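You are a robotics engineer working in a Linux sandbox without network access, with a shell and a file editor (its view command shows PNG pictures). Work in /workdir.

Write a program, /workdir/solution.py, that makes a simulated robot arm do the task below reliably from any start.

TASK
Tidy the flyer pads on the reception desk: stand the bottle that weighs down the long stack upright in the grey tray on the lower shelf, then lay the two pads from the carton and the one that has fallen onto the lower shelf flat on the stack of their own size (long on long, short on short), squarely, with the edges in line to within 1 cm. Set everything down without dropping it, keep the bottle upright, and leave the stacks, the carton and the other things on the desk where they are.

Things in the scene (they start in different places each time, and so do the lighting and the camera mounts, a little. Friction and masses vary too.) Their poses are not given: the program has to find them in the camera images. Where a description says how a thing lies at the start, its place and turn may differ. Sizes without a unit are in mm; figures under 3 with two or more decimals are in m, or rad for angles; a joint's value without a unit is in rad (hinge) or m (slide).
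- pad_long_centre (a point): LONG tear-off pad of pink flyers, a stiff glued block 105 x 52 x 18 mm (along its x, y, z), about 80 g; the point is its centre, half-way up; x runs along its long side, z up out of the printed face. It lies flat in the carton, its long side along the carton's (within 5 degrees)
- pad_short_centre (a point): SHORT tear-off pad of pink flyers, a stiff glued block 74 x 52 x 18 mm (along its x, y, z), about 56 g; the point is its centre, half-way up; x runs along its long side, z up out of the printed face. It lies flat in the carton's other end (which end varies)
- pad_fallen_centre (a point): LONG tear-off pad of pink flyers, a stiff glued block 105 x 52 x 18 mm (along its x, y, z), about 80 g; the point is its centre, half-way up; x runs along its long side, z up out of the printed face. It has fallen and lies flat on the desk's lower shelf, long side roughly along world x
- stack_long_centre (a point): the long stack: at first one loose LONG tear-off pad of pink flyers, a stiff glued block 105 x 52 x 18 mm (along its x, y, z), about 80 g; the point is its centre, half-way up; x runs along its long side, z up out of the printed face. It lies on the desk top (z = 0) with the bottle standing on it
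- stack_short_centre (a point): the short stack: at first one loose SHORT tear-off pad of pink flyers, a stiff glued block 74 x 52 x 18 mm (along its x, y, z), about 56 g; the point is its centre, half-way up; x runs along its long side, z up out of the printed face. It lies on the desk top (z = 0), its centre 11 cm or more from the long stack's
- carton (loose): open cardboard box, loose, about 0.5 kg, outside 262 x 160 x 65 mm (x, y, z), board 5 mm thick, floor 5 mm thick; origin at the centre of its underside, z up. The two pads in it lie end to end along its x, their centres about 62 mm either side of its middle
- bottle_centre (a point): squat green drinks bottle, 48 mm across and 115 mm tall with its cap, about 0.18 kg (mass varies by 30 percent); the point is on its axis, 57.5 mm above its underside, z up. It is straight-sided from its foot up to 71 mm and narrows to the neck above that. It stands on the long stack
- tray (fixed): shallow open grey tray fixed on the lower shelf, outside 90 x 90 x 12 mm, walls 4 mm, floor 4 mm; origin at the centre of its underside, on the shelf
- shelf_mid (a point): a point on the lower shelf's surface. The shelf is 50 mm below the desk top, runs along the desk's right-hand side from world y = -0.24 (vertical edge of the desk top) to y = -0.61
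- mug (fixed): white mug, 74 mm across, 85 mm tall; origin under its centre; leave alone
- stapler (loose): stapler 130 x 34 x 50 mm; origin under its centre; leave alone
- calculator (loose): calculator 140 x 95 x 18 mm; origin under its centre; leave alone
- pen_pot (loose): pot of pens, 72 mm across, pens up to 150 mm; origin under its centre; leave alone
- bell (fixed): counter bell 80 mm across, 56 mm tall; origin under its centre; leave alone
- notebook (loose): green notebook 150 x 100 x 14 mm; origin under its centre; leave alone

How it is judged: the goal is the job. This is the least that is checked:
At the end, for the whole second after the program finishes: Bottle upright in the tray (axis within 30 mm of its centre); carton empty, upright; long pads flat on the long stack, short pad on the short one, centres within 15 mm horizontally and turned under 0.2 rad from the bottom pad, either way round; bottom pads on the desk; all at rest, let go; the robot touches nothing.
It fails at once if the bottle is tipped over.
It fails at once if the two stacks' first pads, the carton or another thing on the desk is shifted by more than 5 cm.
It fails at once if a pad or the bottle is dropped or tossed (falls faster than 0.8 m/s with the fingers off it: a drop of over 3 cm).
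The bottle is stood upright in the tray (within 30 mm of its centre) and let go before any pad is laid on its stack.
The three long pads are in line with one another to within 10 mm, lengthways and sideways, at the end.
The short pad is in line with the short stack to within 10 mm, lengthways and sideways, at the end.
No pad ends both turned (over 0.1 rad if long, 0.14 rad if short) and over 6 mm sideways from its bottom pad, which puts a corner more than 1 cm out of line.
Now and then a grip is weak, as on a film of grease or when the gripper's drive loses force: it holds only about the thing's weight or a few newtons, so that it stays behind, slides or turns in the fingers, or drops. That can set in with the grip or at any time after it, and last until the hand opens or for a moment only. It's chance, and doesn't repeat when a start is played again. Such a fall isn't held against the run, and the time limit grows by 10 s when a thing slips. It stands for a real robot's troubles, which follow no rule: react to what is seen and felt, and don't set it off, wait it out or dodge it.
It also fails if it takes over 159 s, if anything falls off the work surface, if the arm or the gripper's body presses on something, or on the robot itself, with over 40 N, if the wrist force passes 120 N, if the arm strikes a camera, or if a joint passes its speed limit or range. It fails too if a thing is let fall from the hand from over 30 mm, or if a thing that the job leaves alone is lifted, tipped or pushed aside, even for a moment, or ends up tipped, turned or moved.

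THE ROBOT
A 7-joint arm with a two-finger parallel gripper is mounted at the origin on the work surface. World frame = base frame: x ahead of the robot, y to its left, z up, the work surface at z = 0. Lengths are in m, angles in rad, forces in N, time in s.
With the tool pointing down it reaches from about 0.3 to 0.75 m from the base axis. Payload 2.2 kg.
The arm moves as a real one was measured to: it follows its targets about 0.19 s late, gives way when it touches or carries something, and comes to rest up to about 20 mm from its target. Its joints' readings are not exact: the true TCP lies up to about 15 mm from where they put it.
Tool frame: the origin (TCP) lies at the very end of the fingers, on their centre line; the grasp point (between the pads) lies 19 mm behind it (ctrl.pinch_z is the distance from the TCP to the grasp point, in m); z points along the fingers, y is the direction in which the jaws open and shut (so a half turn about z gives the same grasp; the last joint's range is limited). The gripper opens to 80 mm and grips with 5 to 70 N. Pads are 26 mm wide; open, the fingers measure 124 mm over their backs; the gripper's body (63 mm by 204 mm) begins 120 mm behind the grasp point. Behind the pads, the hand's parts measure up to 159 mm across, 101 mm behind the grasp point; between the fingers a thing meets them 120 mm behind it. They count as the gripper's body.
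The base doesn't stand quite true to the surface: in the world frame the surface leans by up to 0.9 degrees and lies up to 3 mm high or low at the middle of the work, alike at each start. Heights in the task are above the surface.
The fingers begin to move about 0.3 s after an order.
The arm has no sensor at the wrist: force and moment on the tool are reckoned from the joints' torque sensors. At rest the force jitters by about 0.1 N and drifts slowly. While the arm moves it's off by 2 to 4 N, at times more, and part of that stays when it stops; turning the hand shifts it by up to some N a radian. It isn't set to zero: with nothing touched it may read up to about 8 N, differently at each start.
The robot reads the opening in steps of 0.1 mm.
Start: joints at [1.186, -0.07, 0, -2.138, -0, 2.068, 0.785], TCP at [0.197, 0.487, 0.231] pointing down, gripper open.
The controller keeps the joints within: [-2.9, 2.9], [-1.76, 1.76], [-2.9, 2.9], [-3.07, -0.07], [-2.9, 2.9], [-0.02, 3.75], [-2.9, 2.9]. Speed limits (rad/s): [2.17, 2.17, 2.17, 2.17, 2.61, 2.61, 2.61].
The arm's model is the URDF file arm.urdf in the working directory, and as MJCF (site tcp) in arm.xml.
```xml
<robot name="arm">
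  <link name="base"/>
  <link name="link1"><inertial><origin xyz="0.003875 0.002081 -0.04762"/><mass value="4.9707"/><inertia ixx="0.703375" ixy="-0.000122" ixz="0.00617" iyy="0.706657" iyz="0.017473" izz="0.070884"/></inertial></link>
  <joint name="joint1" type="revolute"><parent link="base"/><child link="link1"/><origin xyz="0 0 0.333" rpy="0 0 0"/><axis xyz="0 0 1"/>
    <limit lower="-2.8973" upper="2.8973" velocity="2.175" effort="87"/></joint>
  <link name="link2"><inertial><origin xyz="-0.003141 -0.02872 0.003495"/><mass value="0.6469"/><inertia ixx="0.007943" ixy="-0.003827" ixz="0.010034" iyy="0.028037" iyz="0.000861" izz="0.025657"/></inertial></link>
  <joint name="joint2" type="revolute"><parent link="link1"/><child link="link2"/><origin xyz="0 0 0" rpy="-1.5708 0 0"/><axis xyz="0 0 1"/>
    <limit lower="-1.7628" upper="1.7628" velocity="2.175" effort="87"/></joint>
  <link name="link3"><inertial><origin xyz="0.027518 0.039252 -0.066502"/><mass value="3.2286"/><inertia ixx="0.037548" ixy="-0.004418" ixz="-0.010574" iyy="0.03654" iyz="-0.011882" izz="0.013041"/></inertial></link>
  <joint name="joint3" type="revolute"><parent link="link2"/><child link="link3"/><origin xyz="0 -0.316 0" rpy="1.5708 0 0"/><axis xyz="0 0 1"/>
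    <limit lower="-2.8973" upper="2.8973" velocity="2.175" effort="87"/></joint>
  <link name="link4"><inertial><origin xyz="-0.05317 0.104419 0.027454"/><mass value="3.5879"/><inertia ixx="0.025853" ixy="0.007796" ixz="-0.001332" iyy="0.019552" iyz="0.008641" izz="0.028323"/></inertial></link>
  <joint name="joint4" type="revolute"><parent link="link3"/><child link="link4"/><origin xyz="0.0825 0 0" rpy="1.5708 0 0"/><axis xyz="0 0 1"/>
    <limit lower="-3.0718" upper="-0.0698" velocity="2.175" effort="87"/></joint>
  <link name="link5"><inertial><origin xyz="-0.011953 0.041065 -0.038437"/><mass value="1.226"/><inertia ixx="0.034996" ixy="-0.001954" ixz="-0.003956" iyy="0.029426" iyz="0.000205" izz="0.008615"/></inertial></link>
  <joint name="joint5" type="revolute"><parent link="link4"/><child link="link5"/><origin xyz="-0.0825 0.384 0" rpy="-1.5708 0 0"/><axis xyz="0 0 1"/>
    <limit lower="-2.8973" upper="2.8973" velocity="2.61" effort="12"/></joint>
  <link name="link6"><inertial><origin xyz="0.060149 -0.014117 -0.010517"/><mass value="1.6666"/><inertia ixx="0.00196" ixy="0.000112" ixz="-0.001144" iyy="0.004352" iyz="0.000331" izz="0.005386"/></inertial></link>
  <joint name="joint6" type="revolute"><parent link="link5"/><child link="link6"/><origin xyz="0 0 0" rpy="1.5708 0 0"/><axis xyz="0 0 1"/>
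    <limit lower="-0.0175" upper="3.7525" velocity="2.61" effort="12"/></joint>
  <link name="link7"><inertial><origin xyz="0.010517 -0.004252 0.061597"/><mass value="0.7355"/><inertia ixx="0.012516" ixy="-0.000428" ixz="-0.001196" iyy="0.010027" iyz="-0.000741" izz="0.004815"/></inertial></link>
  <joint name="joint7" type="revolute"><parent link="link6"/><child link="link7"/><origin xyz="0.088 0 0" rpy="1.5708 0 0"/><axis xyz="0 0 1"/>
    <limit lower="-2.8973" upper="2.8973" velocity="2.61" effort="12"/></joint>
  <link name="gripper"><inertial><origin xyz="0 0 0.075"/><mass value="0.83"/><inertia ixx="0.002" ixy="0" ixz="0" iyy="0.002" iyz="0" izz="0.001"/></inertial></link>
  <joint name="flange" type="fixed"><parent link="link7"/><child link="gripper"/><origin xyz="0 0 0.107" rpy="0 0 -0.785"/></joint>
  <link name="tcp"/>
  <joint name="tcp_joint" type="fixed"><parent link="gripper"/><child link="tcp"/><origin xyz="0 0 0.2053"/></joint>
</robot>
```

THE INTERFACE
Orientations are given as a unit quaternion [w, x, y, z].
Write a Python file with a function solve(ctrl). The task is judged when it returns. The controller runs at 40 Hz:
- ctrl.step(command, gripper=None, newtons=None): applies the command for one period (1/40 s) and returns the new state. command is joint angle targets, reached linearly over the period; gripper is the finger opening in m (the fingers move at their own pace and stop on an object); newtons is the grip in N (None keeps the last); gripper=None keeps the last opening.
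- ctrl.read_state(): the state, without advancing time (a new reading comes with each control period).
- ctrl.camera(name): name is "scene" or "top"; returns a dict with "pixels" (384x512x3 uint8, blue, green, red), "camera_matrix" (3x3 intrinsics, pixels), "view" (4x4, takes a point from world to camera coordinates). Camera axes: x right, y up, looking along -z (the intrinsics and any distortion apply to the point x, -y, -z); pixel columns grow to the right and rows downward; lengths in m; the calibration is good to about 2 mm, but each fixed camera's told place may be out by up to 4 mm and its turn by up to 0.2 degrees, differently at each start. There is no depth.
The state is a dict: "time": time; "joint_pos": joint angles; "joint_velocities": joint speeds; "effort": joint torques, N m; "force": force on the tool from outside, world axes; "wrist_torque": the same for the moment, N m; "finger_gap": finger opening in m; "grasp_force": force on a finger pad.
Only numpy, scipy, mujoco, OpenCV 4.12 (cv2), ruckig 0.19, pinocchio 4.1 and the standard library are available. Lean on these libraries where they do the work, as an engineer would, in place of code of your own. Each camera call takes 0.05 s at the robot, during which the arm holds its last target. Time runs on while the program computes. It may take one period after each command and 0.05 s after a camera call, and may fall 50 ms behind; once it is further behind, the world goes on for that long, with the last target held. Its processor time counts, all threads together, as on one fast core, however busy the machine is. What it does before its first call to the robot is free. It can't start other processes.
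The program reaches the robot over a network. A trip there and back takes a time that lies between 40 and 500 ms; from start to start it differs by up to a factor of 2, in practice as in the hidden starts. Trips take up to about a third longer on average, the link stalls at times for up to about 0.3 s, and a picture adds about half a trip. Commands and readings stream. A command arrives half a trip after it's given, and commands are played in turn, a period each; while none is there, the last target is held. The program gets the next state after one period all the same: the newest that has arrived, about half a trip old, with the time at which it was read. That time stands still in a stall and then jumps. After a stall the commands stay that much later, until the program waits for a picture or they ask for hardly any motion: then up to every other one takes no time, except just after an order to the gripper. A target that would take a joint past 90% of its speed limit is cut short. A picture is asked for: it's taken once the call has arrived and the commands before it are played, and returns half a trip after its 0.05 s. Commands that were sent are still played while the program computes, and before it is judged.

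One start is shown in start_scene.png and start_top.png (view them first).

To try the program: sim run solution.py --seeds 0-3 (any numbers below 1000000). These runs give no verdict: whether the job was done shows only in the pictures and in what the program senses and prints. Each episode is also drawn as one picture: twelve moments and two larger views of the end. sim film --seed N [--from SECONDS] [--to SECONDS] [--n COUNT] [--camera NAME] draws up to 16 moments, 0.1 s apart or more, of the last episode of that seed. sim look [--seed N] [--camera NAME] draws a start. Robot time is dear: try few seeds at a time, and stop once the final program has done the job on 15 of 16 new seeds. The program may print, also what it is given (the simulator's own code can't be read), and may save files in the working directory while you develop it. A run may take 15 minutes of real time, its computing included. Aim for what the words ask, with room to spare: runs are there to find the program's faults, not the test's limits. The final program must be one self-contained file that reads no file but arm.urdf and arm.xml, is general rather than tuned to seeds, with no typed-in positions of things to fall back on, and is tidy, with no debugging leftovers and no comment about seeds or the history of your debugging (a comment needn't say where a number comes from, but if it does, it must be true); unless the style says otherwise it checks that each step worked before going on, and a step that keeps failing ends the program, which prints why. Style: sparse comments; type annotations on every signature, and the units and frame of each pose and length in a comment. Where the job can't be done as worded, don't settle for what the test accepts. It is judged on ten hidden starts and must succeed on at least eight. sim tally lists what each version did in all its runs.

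View /workdir/start_scene.png

View /workdir/start_top.png

```bash
cd /workdir; ls -la; cat arm.xml; sim --help; nproc; python -V
```

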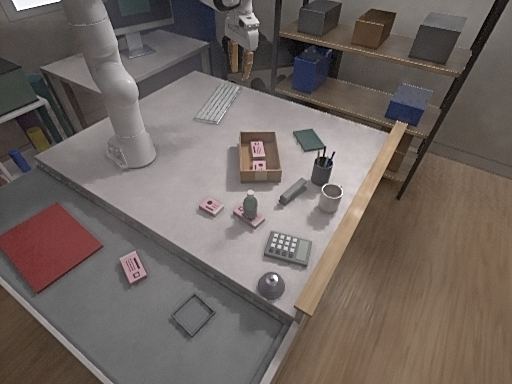

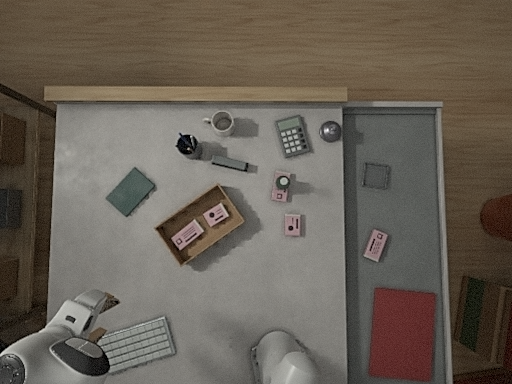

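```text
total 592
drwxr-xr-x  3 agent agent   4096 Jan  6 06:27 .
drwxr-xr-x 23 root  root    4096 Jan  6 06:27 ..
-rw-r--r--  1 agent agent   3568 Jan  1  1970 arm.urdf
-rw-r--r--  1 agent agent   2537 Jan  1  1970 arm.xml
drwxr-xr-x  2 agent agent   4096 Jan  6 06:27 pics
-rw-r--r--  1 agent agent 285640 Jan  1  1970 start_scene.png
-rw-r--r--  1 agent agent 296634 Jan  1  1970 start_top.png
<mujoco model="arm">
  <compiler angle="radian" eulerseq="XYZ"/>
  <worldbody>
    <body name="link1" pos="0 0 0.333" euler="0 0 0">
      <joint name="joint1" axis="0 0 1" range="-2.8973 2.8973" armature="0.161"/>
      <inertial pos="0.003875 0.002081 -0.04762" mass="4.9707" fullinertia="0.703375 0.706657 0.070884 -0.000122 0.00617 0.017473"/>
      <body name="link2" pos="0 0 0" euler="-1.5708 0 0">
        <joint name="joint2" axis="0 0 1" range="-1.7628 1.7628" armature="0.236"/>
        <inertial pos="-0.003141 -0.02872 0.003495" mass="0.6469" fullinertia="0.007943 0.028037 0.025657 -0.003827 0.010034 0.000861"/>
        <body name="link3" pos="0 -0.316 0" euler="1.5708 0 0">
          <joint name="joint3" axis="0 0 1" range="-2.8973 2.8973" armature="0.154"/>
          <inertial pos="0.027518 0.039252 -0.066502" mass="3.2286" fullinertia="0.037548 0.03654 0.013041 -0.004418 -0.010574 -0.011882"/>
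          <body name="link4" pos="0.0825 0 0" euler="1.5708 0 0">
            <joint name="joint4" axis="0 0 1" range="-3.0718 -0.0698" armature="0.104"/>
            <inertial pos="-0.05317 0.104419 0.027454" mass="3.5879" fullinertia="0.025853 0.019552 0.028323 0.007796 -0.001332 0.008641"/>
            <body name="link5" pos="-0.0825 0.384 0" euler="-1.5708 0 0">
              <joint name="joint5" axis="0 0 1" range="-2.8973 2.8973" armature="0.0567"/>
              <inertial pos="-0.011953 0.041065 -0.038437" mass="1.226" fullinertia="0.034996 0.029426 0.008615 -0.001954 -0.003956 0.000205"/>
              <body name="link6" pos="0 0 0" euler="1.5708 0 0">
                <joint name="joint6" axis="0 0 1" range="-0.0175 3.7525" armature="0.0485"/>
                <inertial pos="0.060149 -0.014117 -0.010517" mass="1.6666" fullinertia="0.00196 0.004352 0.005386 0.000112 -0.001144 0.000331"/>
                <body name="link7" pos="0.088 0 0" euler="1.5708 0 0">
                  <joint name="joint7" axis="0 0 1" range="-2.8973 2.8973" armature="0.033"/>
                  <inertial pos="0.010517 -0.004252 0.061597" mass="0.7355" fullinertia="0.012516 0.010027 0.004815 -0.000428 -0.001196 -0.000741"/>
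                  <body name="gripper" pos="0 0 0.107" euler="0 0 -0.785">
                    <inertial pos="0 0 0.075" mass="0.83" diaginertia="0.002 0.002 0.001"/>
                    <site name="tcp" pos="0 0 0.2053"/>
                  </body>
                </body>
              </body>
            </body>
          </body>
        </body>
      </body>
    </body>
  </worldbody>
</mujoco>usage: sim [-h] {run,look,film,tally} ...

positional arguments:
  {run,look,film,tally}

options:
  -h, --help            show this help message and exit
4
Python 3.13.15
```

```bash
cd /workdir; sim run --help; sim look --help; sim film --help; sim tally --help; sim tally; ls pics; python -c "import cv2,mujoco,scipy,pinocchio,ruckig;print(mujoco.__version__,scipy.__version__)"; python -c "import matplotlib"
```

```bash
cd /workdir; python -c "
import cv2
a=cv2.imread('start_top.png');b=cv2.imread('start_scene.png')
cv2.imwrite('/tmp/a.png',cv2.resize(a[90:290,140:440],None,fx=4,fy=4,interpolation=cv2.INTER_CUBIC))
cv2.imwrite('/tmp/b.png',cv2.resize(b[110:350,90:360],None,fx=4,fy=4,interpolation=cv2.INTER_CUBIC))
cv2.imwrite('/tmp/c.png',cv2.resize(b[0:110,190:300],None,fx=8,fy=8,interpolation=cv2.INTER_CUBIC))
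"
```

```text
usage: sim run [-h] [--seeds SEEDS] [--film] program

positional arguments:
  program

options:
  -h, --help     show this help message and exit
  --seeds SEEDS
  --film
usage: sim look [-h] [--seed SEED] [--camera CAMERA]

options:
  -h, --help       show this help message and exit
  --seed SEED
  --camera CAMERA
usage: sim film [-h] [--seed SEED] [--from START] [--to STOP] [--n N]
                [--camera CAMERA]

options:
  -h, --help       show this help message and exit
  --seed SEED
  --from START
  --to STOP
  --n N
  --camera CAMERA
usage: sim tally [-h] [program]

positional arguments:
  program

options:
  -h, --help  show this help message and exit
no runs yet
3.10.0 1.16.1
Traceback (most recent call last):
  File "<string>", line 1, in <module>
    import matplotlib
ModuleNotFoundError: No module named 'matplotlib'
```

View /tmp/a.png

View /tmp/b.png

View /tmp/c.png

```bash
cd /workdir; for s in 1 2 3 4 5 6; do sim look --seed $s; done; ls pics
```

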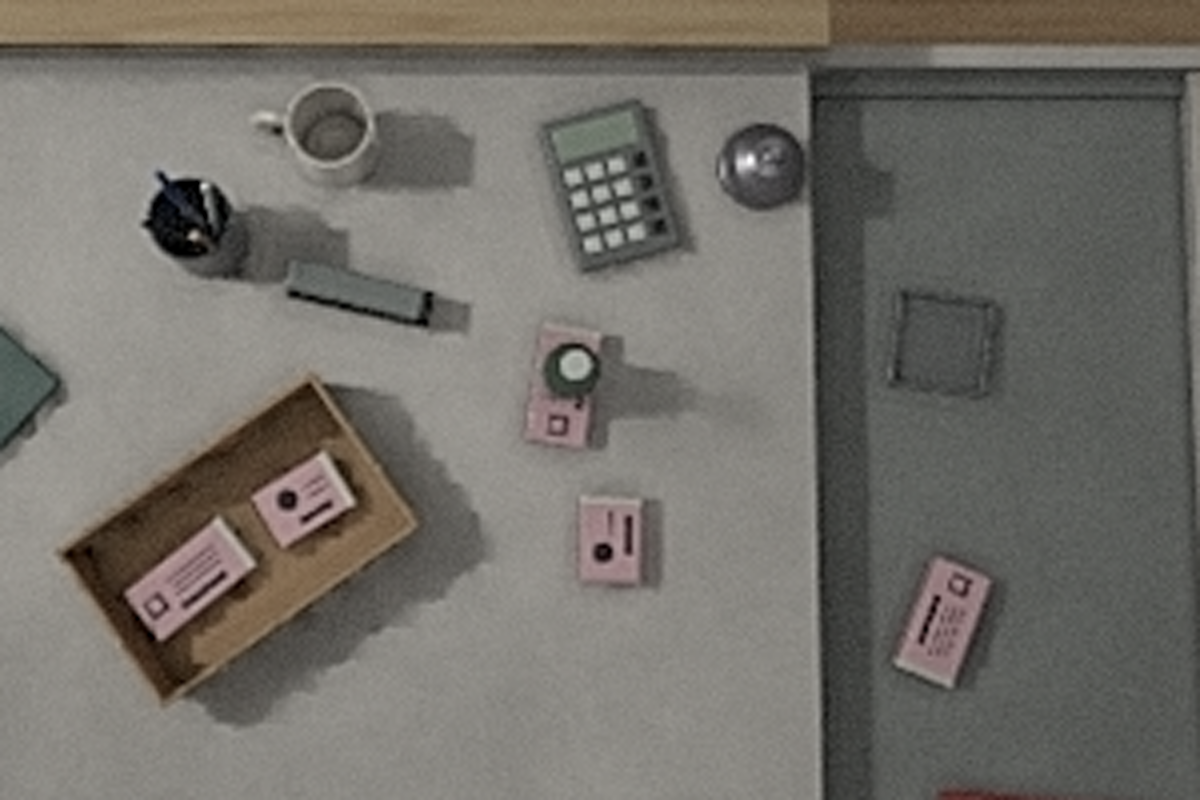

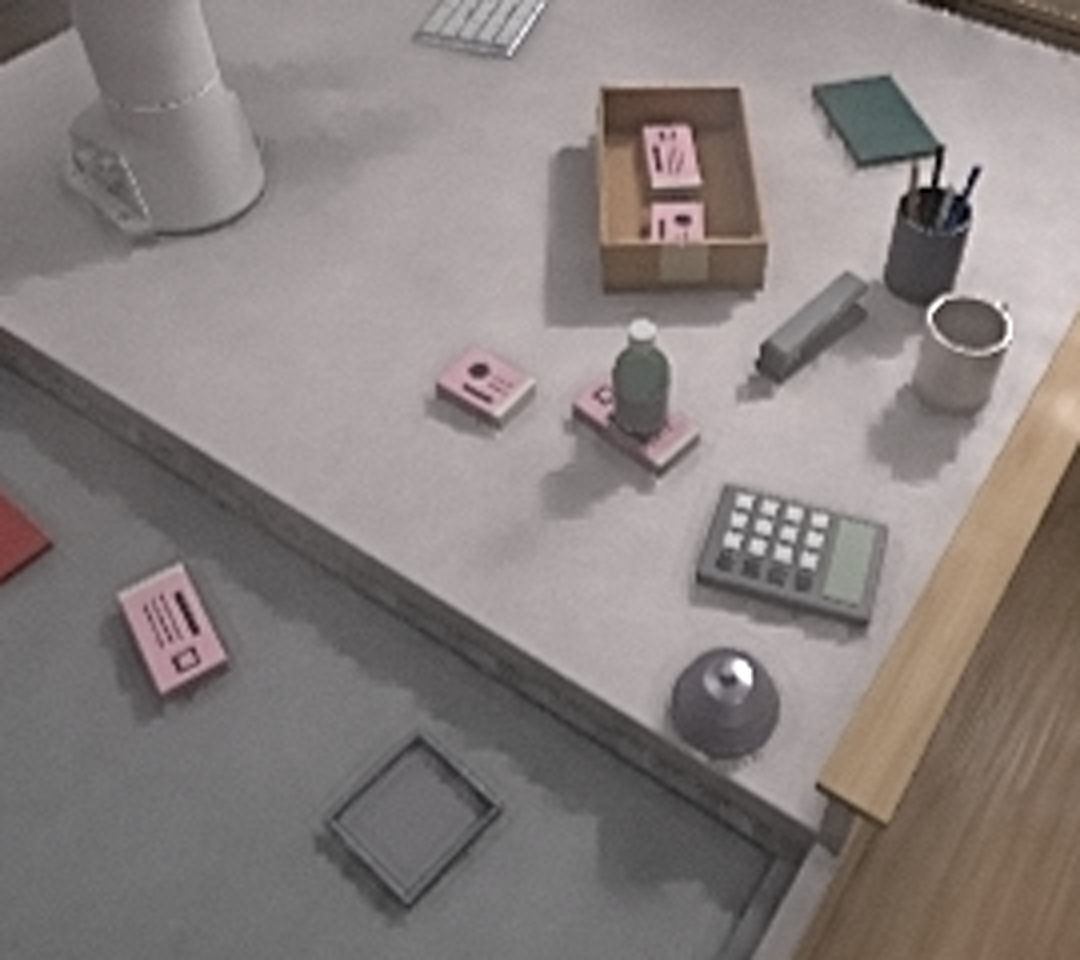

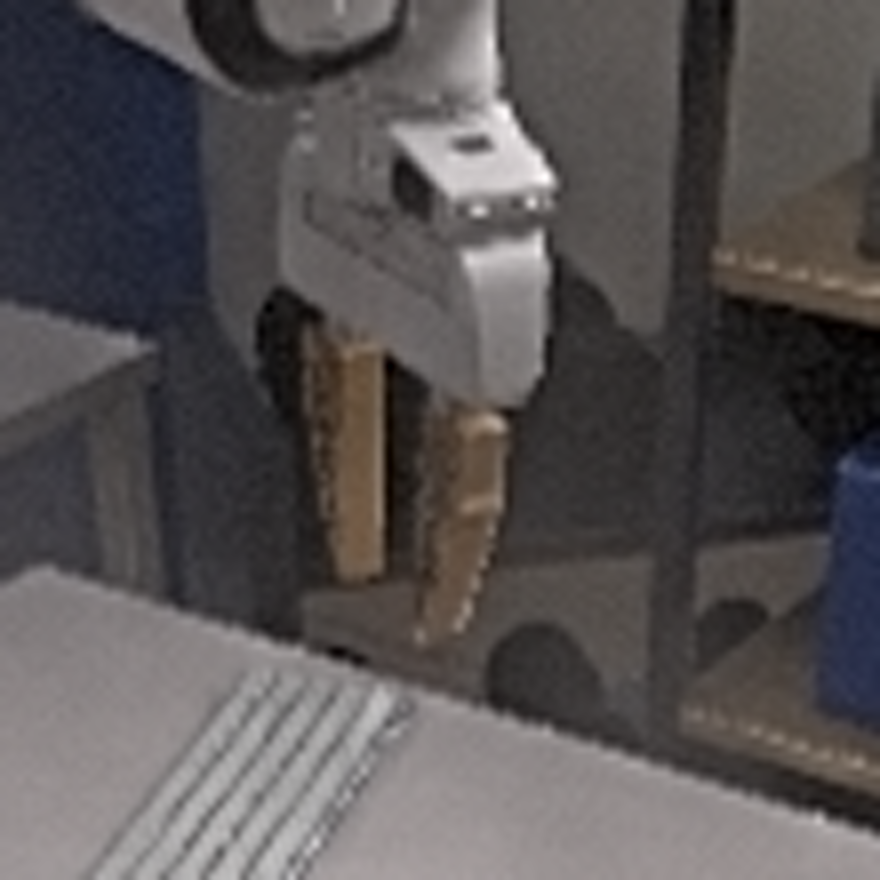

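```text
picture: /workdir/pics/look_1.png
picture: /workdir/pics/look_2.png
picture: /workdir/pics/look_3.png
picture: /workdir/pics/look_4.png
picture: /workdir/pics/look_5.png
picture: /workdir/pics/look_6.png
look_1.png
look_2.png
look_3.png
look_4.png
look_5.png
look_6.png
```

```bash
cd /workdir; python -c "
import cv2,numpy as np
ims=[cv2.imread(f'pics/look_{s}.png') for s in range(1,7)]
print(ims[0].shape)
cv2.imwrite('/tmp/a.png',np.vstack(ims[:3]));cv2.imwrite('/tmp/b.png',np.vstack(ims[3:]))
"
```

View /tmp/a.png

View /tmp/b.png

```text
(384, 512, 3)
```

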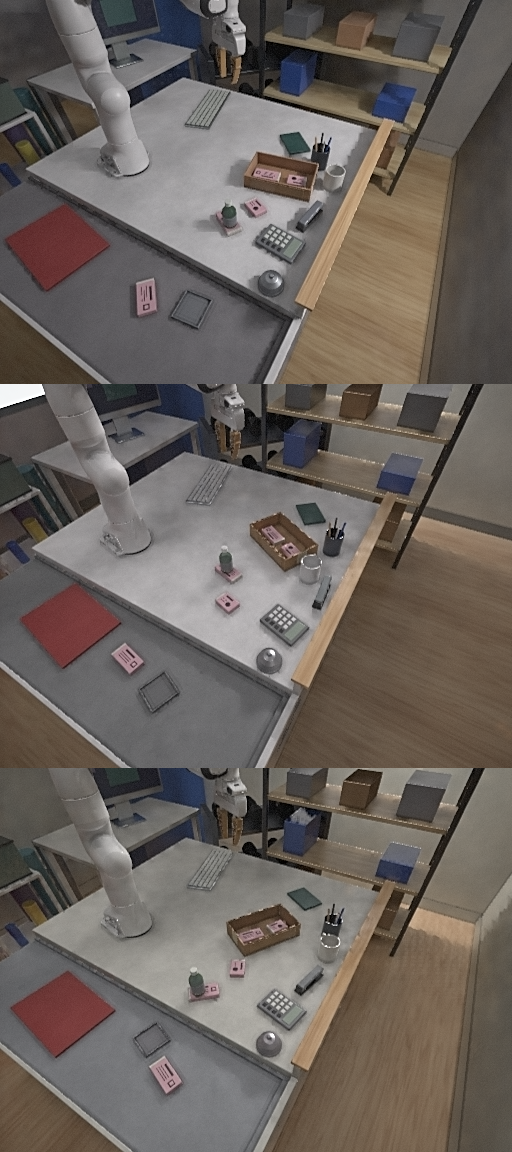

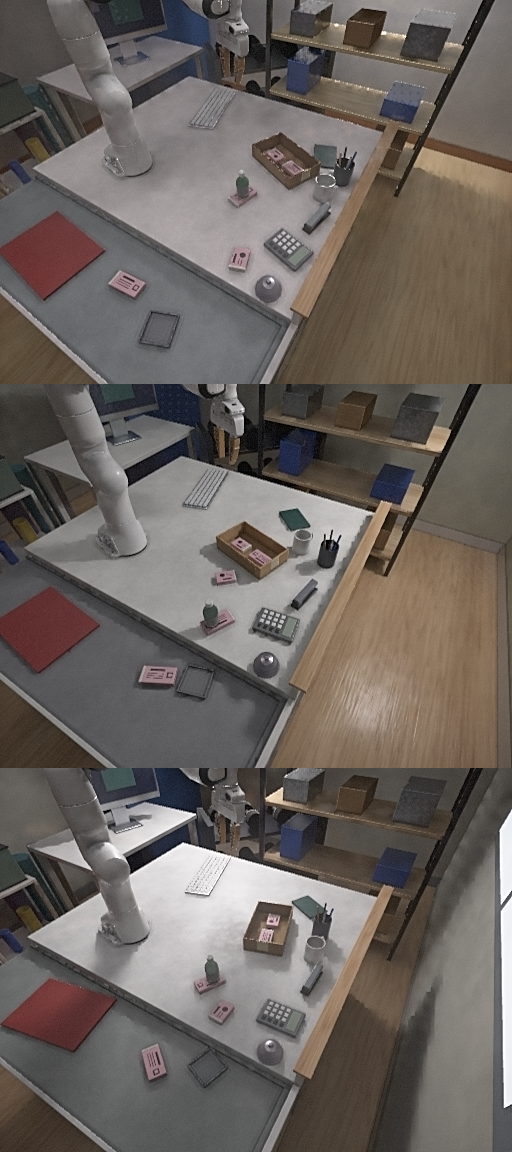

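```bash
mkdir -p /workdir/dev/data; cd /workdir; cat > dev/probe1.py <<'E'
import numpy as np, pickle, time, os, pinocchio as pin
M=pin.buildModelFromUrdf('arm.urdf');D=M.createData();F=M.getFrameId('tcp')
def fk(q):
    pin.framesForwardKinematics(M,D,q);return D.oMf[F].copy()
def ik(p,R,q):
    q=q.copy()
    for i in range(30):
        T=fk(q);e=np.r_[p-T.translation,pin.log3(R@T.rotation.T)]
        if np.abs(e).max()<1e-6:break
        J=pin.computeFrameJacobian(M,D,q,F,pin.LOCAL_WORLD_ALIGNED);J[:,2]=0
        q+=J.T@np.linalg.solve(J@J.T+1e-6*np.eye(6),e)
    return q
def down(a):
    c,s=np.cos(a),np.sin(a);return np.array([[c,s,0],[s,-c,0],[0,0,-1.]])
def solve(ctrl):
    log=[];pics=[]
    s=ctrl.read_state();print(s,ctrl.pinch_z,[a for a in dir(ctrl) if a[0]!='_'])
    q=np.array(s['joint_pos'])
    def step(c,g=None):
        s=ctrl.step(c,g);log.append((np.array(c),s));return s
    def snap():
        for n in('top','scene'):
            pics.append((n,ctrl.camera(n),ctrl.read_state()))
    snap()
    T=fk(q);print(T)
    def go(p,a,T):
        nonlocal q
        q1=ik(np.array(p),down(a),q);n=int(T*40)
        for i in range(1,n+1):
            u=i/n;step(q+(q1-q)*(10*u**3-15*u**4+6*u**5))
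        q=q1
        for i in range(40):s=step(q)
        print(p,np.round(1000*(fk(np.array(s['joint_pos'])).translation-p),1),np.round(s['joint_pos']-q,4),np.round(s['force'],1))
    go([.42,.15,.22],.3,2);snap()
    go([.42,-.1,.2],-.8,1.5);snap()
    go([.40,-.38,.1],-.8,1.5);snap()
    for i in range(60):step(q,0.052)
    snap()
    go([.40,-.38,.11],-.8,.5)
    go([.41,-.38,.11],-.8,.5)
    go([.41,-.37,.11],-.8,.5)
    q0=q.copy();off=np.zeros(7)
    for i in range(160):
        s=step(q0+off);off+=0.04*(q0-s['joint_pos'])
    q=q0+off
    go([.41,-.37,.2],-.8,1)
    go([.55,0,.2],.6,2);snap()
    for i in range(60):step(q,0.0)
    snap()
    pickle.dump((log,pics),open('dev/data/p1.pkl','wb'))
E
sim run dev/probe1.py --seeds 1
```

```text
seed 1: ran (37.02 s)
  peaks (forces smoothed over 0.04 s; joint_speed as a share of its limit): {'wrist_N': 1.37, 'joint_speed': 0.37}
  printed:
    {'time': 0.0, 'joint_pos': array([ 1.18600078e+00, -6.54902817e-02,  1.80511533e-07, -2.13733811e+00,
           -9.20258084e-06,  2.06794656e+00,  7.84999200e-01]), 'joint_velocities': array([-0.00095619, -0.00025813,  0.00151863,  0.0003471 ,  0.00059071,
            0.00061578,  0.00062979]), 'effort': array([  1.31856294, -29.32246056,   1.2817676 ,  24.53221402,
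             0.55597504,   3.16854777,  -0.28412851]), 'force': array([ 0.03315823, -3.99689502, -1.32247219]), 'wrist_torque': array([-0.18989268,  0.05948188, -0.21227088]), 'grasp_force': 0.0, 'finger_gap': 0.080528} 0.0189 ['Unreachable', 'camera', 'pinch_z', 'read_state', 'step']
      R =
       0.375361    0.926877  -0.0014637
        0.92687   -0.375364 -0.00361627
    -0.00390126 7.49439e-07   -0.999992
      p = 0.197011 0.486472 0.228986
    
    [0.42, 0.15, 0.22] [ 0.6 -0.8 -3.2] [ 0.0076  0.0305 -0.0108  0.0278 -0.     -0.0271 -0.0227] [-2.2 -0.6 -2.2]
    [0.42, -0.1, 0.2] [-0.6 -1.5 -3.7] [ 0.0056  0.0324 -0.0107  0.0282 -0.     -0.0283 -0.0237] [-2.3 -0.9 -0.3]
    [0.4, -0.38, 0.1] [-5.9  3.4 -3.9] [ 0.0055  0.0012 -0.008  -0.0057  0.     -0.0107  0.0123] [-4.8 -1.8 -0.6]
    [0.4, -0.38, 0.11] [-1.2 -1.1 -8.8] [ 0.0055  0.018  -0.008  -0.      0.      0.0128  0.0123] [-5.4 -2.2 -1.1]
    [0.41, -0.38, 0.11] [-3.4 -0.9 -4.4] [-0.0029 -0.0011 -0.0023 -0.0163 -0.      0.0205  0.    ] [-6.4 -3.4 -1.9]
    [0.41, -0.37, 0.11] [ 1.4 -5.7 -4.4] [-0.0036  0.0166 -0.0023  0.0085  0.      0.0134 -0.0133] [-5.5 -3.8 -0.9]
    [0.41, -0.37, 0.2] [ 4.2 -1.5 -6.4] [ 0.0029  0.0102  0.0002 -0.007   0.      0.0279  0.0083] [-3.9 -2.1 -3.7]
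    [0.55, 0, 0.2] [ 6.3  1.4 -6.4] [-0.0056  0.0167  0.008   0.0012  0.      0.0259  0.0167] [-0.8 -3.7 -2. ]
seed 1 drawn, picture: /workdir/pics/film_1_1.png
1 run
```

```bash
cd /workdir; cat > dev/plot.py <<'E'
import numpy as np,cv2
def plot(panels,fn,W=1400,H=170):
    out=[]
    cols=[(200,0,0),(0,150,0),(0,0,220),(0,150,200),(200,0,200),(120,120,0),(0,0,0)]
    for name,t,Y in panels:
        Y=np.asarray(Y,float).reshape(len(t),-1);t=np.asarray(t);im=np.full((H,W,3),255,np.uint8)
        lo,hi=np.nanmin(Y),np.nanmax(Y);hi+=1e-9
        X=(t-t[0])/(t[-1]-t[0])*(W-1)
        st=max(1,int((t[-1]-t[0])/20))
        for k in range(int(t[0])+1,int(t[-1])+1,st):
            x=int((k-t[0])/(t[-1]-t[0])*(W-1));cv2.line(im,(x,0),(x,H),(230,230,230));cv2.putText(im,str(k),(x,H-3),0,.35,(90,90,90))
        y0=int((hi)/(hi-lo)*(H-10)+5);cv2.line(im,(0,y0),(W,y0),(180,180,180))
        for j in range(Y.shape[1]):
            cv2.polylines(im,[np.c_[X,(hi-Y[:,j])/(hi-lo)*(H-10)+5].astype(np.int32)],False,cols[j%7],1,cv2.LINE_AA)
        cv2.putText(im,f'{name} [{lo:.4g},{hi:.4g}]',(5,14),0,.5,(0,0,0));im[-1]=0;out.append(im)
    cv2.imwrite(fn,np.vstack(out))
E
cat > /tmp/a.py <<'E'
import sys;sys.path.insert(0,'dev')
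from probe1 import *;from plot import plot;import cv2
log,pics=pickle.load(open('dev/data/p1.pkl','rb'))
np.set_printoptions(precision=4,suppress=True,linewidth=150)
t=np.array([s['time'] for c,s in log]);C=np.array([c for c,s in log]);Q=np.array([s['joint_pos'] for c,s in log])
print(t[:10])
P=np.array([fk(q).translation for q in Q]);PC=np.array([fk(q).translation for q in C])
plot([('dq',t,np.clip(Q-C,-.05,.05)),('dp',t,np.clip(P-PC,-.02,.02)),('p',t,P),('f',t,[s['force'] for c,s in log]),('gap',t,[s['finger_gap'] for c,s in log]),('dt',t[1:],np.diff(t))],'/tmp/a.png')
for n,c,s in pics[:2]:print(n,c.keys(),c['camera_matrix'],np.linalg.inv(c['view']))
print([s['time'] for n,c,s in pics])
ims=[]
for n,c,s in pics[2:]:
    T=fk(s['joint_pos']);im=c['pixels']
    def pr(p):
        x=(c['view']@np.r_[p,1])[:3]*[1,-1,-1];u=c['camera_matrix']@x;return u[:2]/u[2]
    u=pr(T.translation-T.rotation[:,2]*.06).astype(int)
    im=cv2.copyMakeBorder(im,60,60,60,60,0)[u[1]:u[1]+120,u[0]:u[0]+120];im=cv2.resize(im,None,fx=3,fy=3,interpolation=cv2.INTER_CUBIC)
    for sg in(-1,1):
        v=(pr(T.translation+T.rotation[:,1]*sg*s['finger_gap']/2)-u+60+.5)*3-.5;cv2.circle(im,tuple(v.astype(int).tolist()),2,(0,255,0),-1)
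    ims.append(im)
cv2.imwrite('/tmp/b.png',np.vstack([np.hstack(ims[0:6:2]),np.hstack(ims[1:6:2]),np.hstack(ims[6::2]),np.hstack(ims[7::2])]))
E
python /tmp/a.py
```

View /tmp/a.png

View /tmp/b.png

View /workdir/pics/film_1_1.png

```text
[1.375 1.4   1.425 1.45  1.475 1.5   1.525 1.55  1.575 1.6  ]
top dict_keys(['pixels', 'camera_matrix', 'view']) [[336.4054   0.     257.8388]
 [  0.     336.4054 187.1711]
 [  0.       0.       1.    ]] [[-0.0201  0.9907 -0.1343  0.4199]
 [-0.9998 -0.0207 -0.0033  0.0669]
 [-0.006   0.1342  0.9909  1.2002]
 [ 0.      0.      0.      1.    ]]
scene dict_keys(['pixels', 'camera_matrix', 'view']) [[293.118    0.     256.3372]
 [  0.     293.118  193.1844]
 [  0.       0.       1.    ]] [[ 0.8712 -0.3607  0.3331  0.9277]
 [ 0.4906  0.6128 -0.6195 -0.5906]
 [ 0.0193  0.7031  0.7108  0.8087]
 [ 0.      0.      0.      1.    ]]
[0.55, 1.35, 5.15, 5.95, 9.2583, 10.0583, 13.3583, 14.1583, 16.4583, 17.2583, 31.5583, 32.3583, 34.6667, 35.4667]
```

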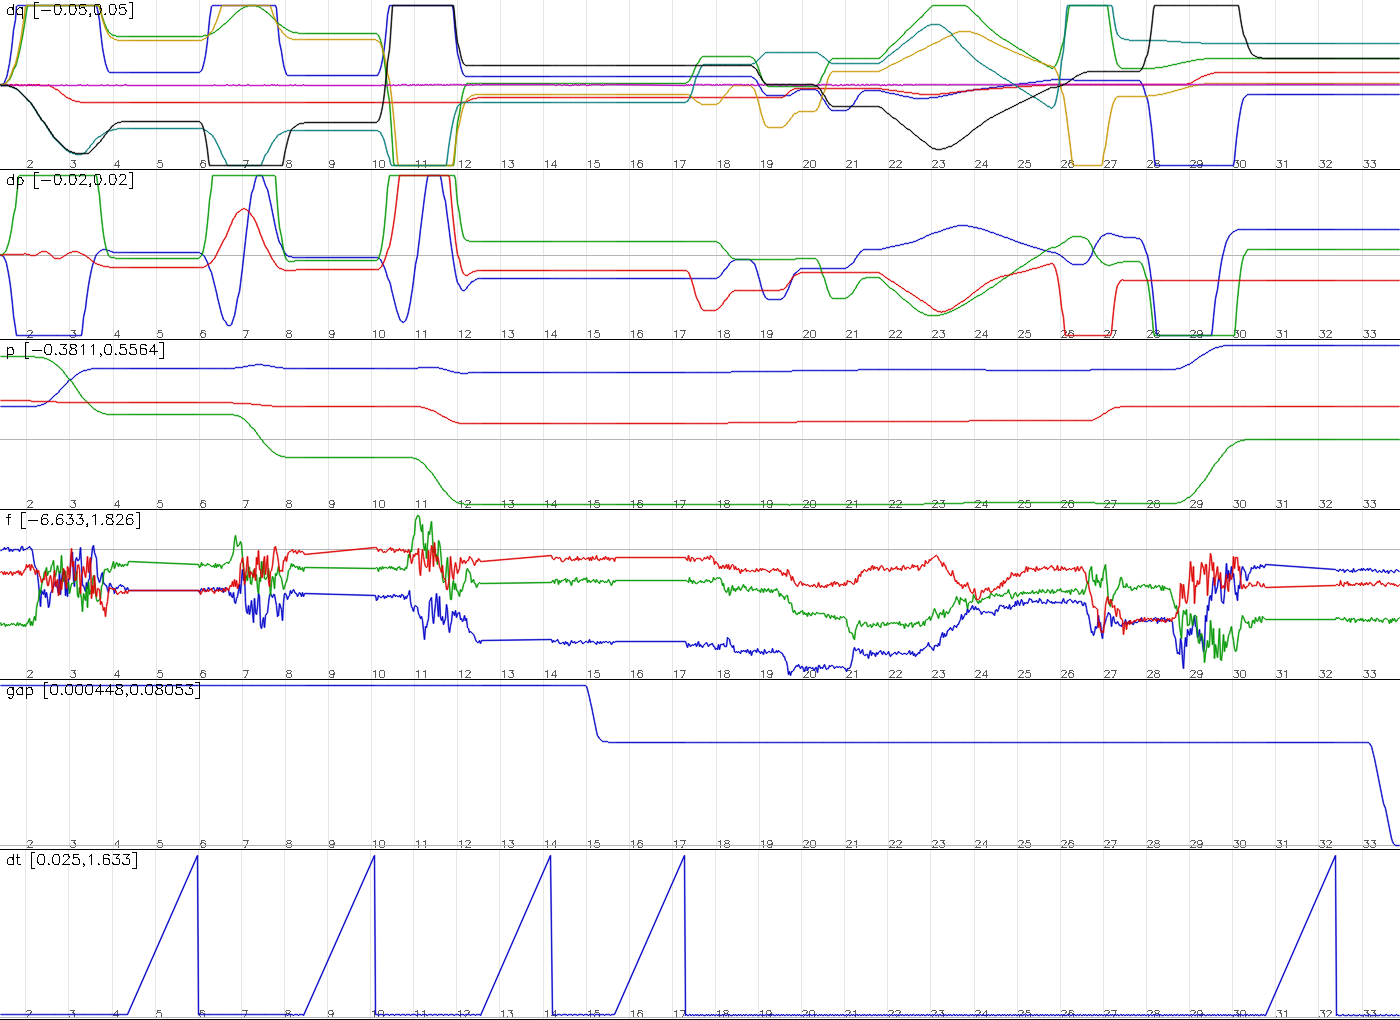

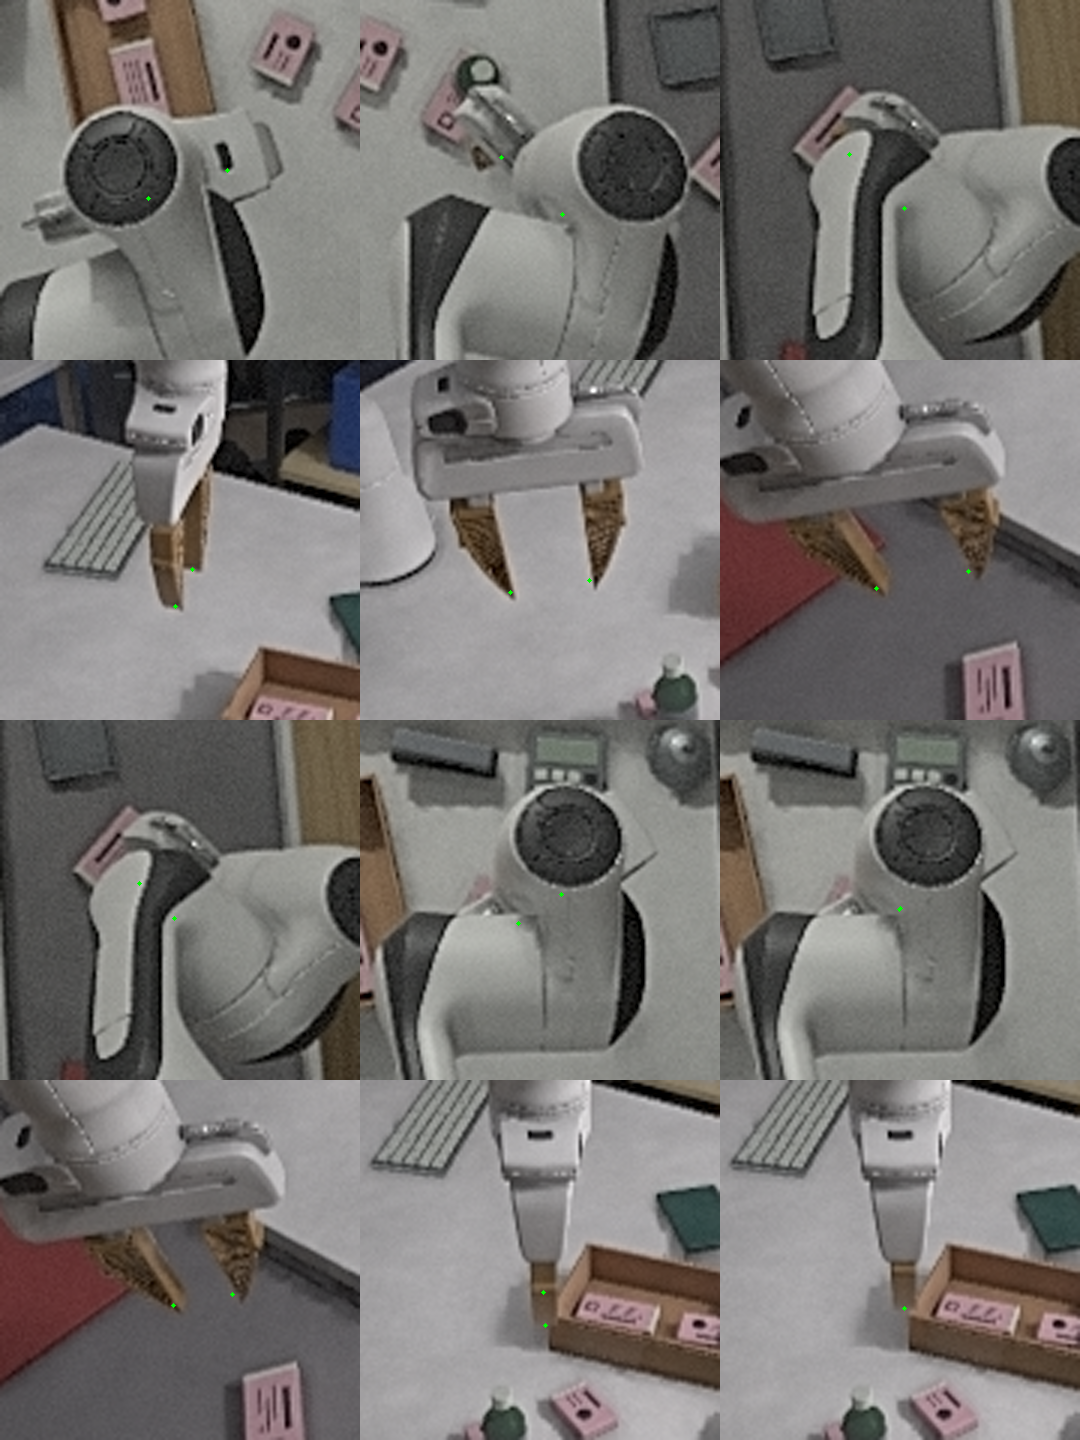

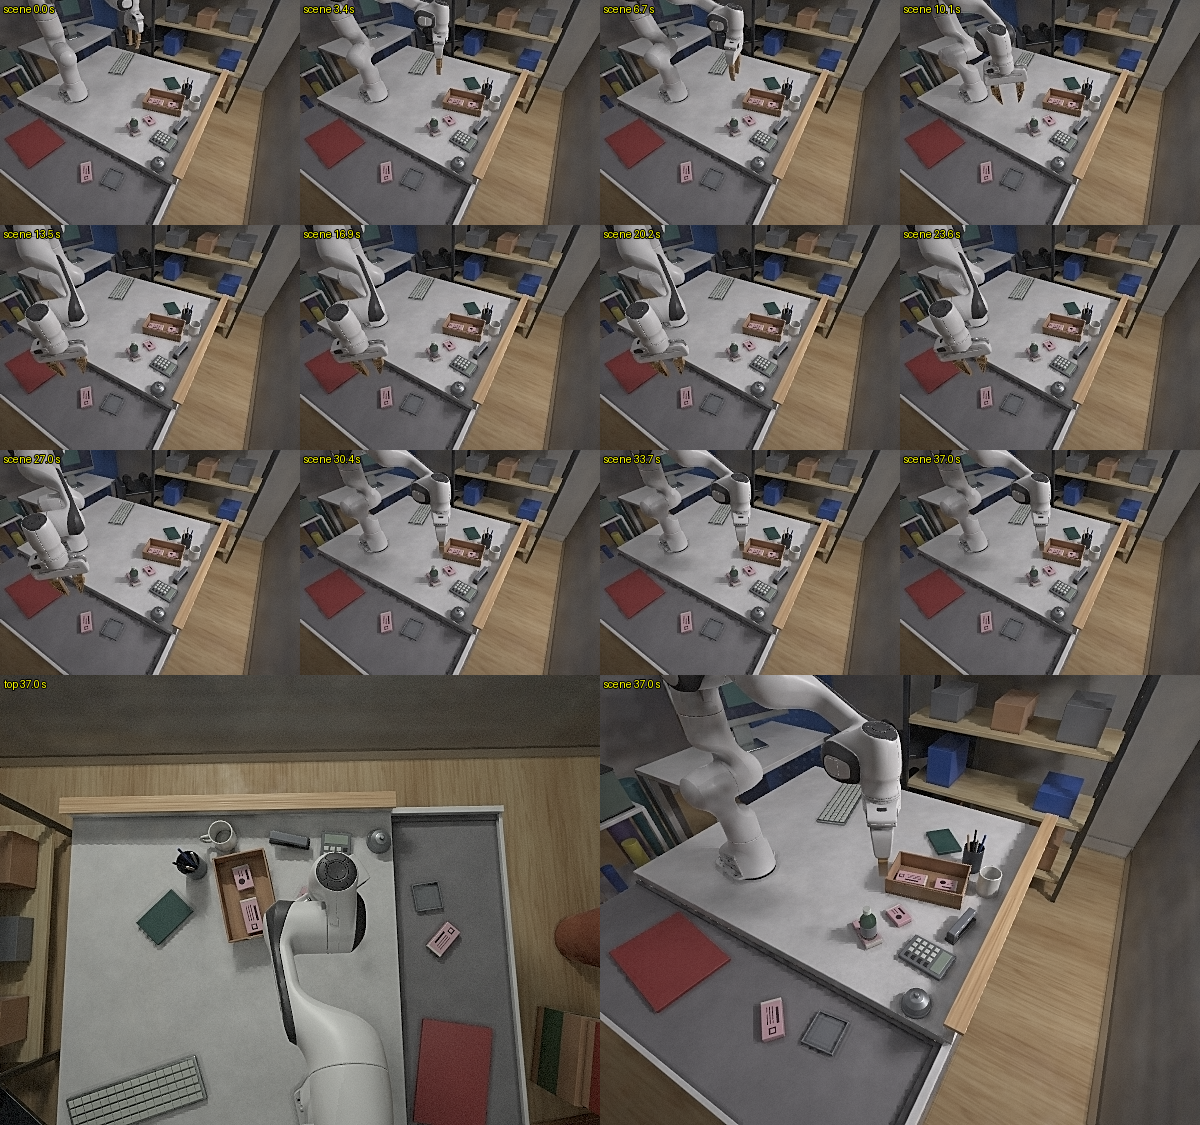

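```bash
cd /workdir; cat > /tmp/a.py <<'E'
import sys;sys.path.insert(0,'dev')
from probe1 import *;from plot import plot;import cv2
from scipy.optimize import least_squares
log,pics=pickle.load(open('dev/data/p1.pkl','rb'))
np.set_printoptions(precision=4,suppress=True,linewidth=170)
t=np.array([s['time'] for c,s in log]);C=np.array([c for c,s in log]);Q=np.array([s['joint_pos'] for c,s in log]);V=np.array([s['joint_velocities'] for c,s in log])
from scipy.signal import savgol_filter
A=savgol_filter(V,7,2,deriv=1,delta=.025,axis=0)
Js=np.array([pin.computeFrameJacobian(M,D,q,F,pin.LOCAL_WORLD_ALIGNED) for q in Q])
arm=np.array([.161,.236,.154,.104,.0567,.0485,.033])
def MM(q):
    m=pin.crba(M,D,q).copy();m=np.triu(m)+np.triu(m,1).T;return m+np.diag(arm)
I=np.array([MM(q)@a for q,a in zip(Q,A)])
def tau(x,d):
    idx=np.arange(len(C))-d
    Cd=np.stack([np.interp(idx,np.arange(len(C)),C[:,j]) for j in range(7)],1)
    Kq=np.array([40,30,50,25,35,25,10.])*x[0];Kx=np.r_[[x[1]]*3,[x[2]]*3];Bq=np.array([4,6,5,5,3,2,1.])*x[3];Bx=np.r_[[x[4]]*3,[x[5]]*3]
    e=Cd-Q
    return e*Kq+np.einsum('nij,ni->nj',Js,Kx*np.einsum('nij,nj->ni',Js,e)-Bx*np.einsum('nij,nj->ni',Js,V))-Bq*V-I
mv=np.abs(V)>0.015
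def res(x):
    return ((tau(x,x[6])-x[7:14]*np.sign(V)-x[14:21])*mv).ravel()
x0=np.r_[1,750,15,1,37,2,21.3,np.ones(7)*.5,np.zeros(7)]
r=least_squares(lambda x:np.r_[res(x),(x[0]-1)*100],x0,loss='soft_l1',f_scale=.1,x_scale=np.r_[1,100,10,1,10,1,1,np.ones(14)]);print(r.x,r.cost)
T=tau(r.x,r.x[6])
plot([(f'j{j+1}',t,np.c_[T[:,j],np.clip(V[:,j]*20,-1,1)]) for j in range(7)],'/tmp/a.png')
E
python /tmp/a.py
```

View /tmp/a.png

```text
[  0.9999 224.1818  10.8722   1.2737  27.683    1.77    21.6637   0.819    0.1816  -0.0307   0.6298   0.5      1.1365   0.3875  -0.0506  -1.368    0.2856   0.4585
  -0.      -0.0219   0.0569] 13.073064743846981
```

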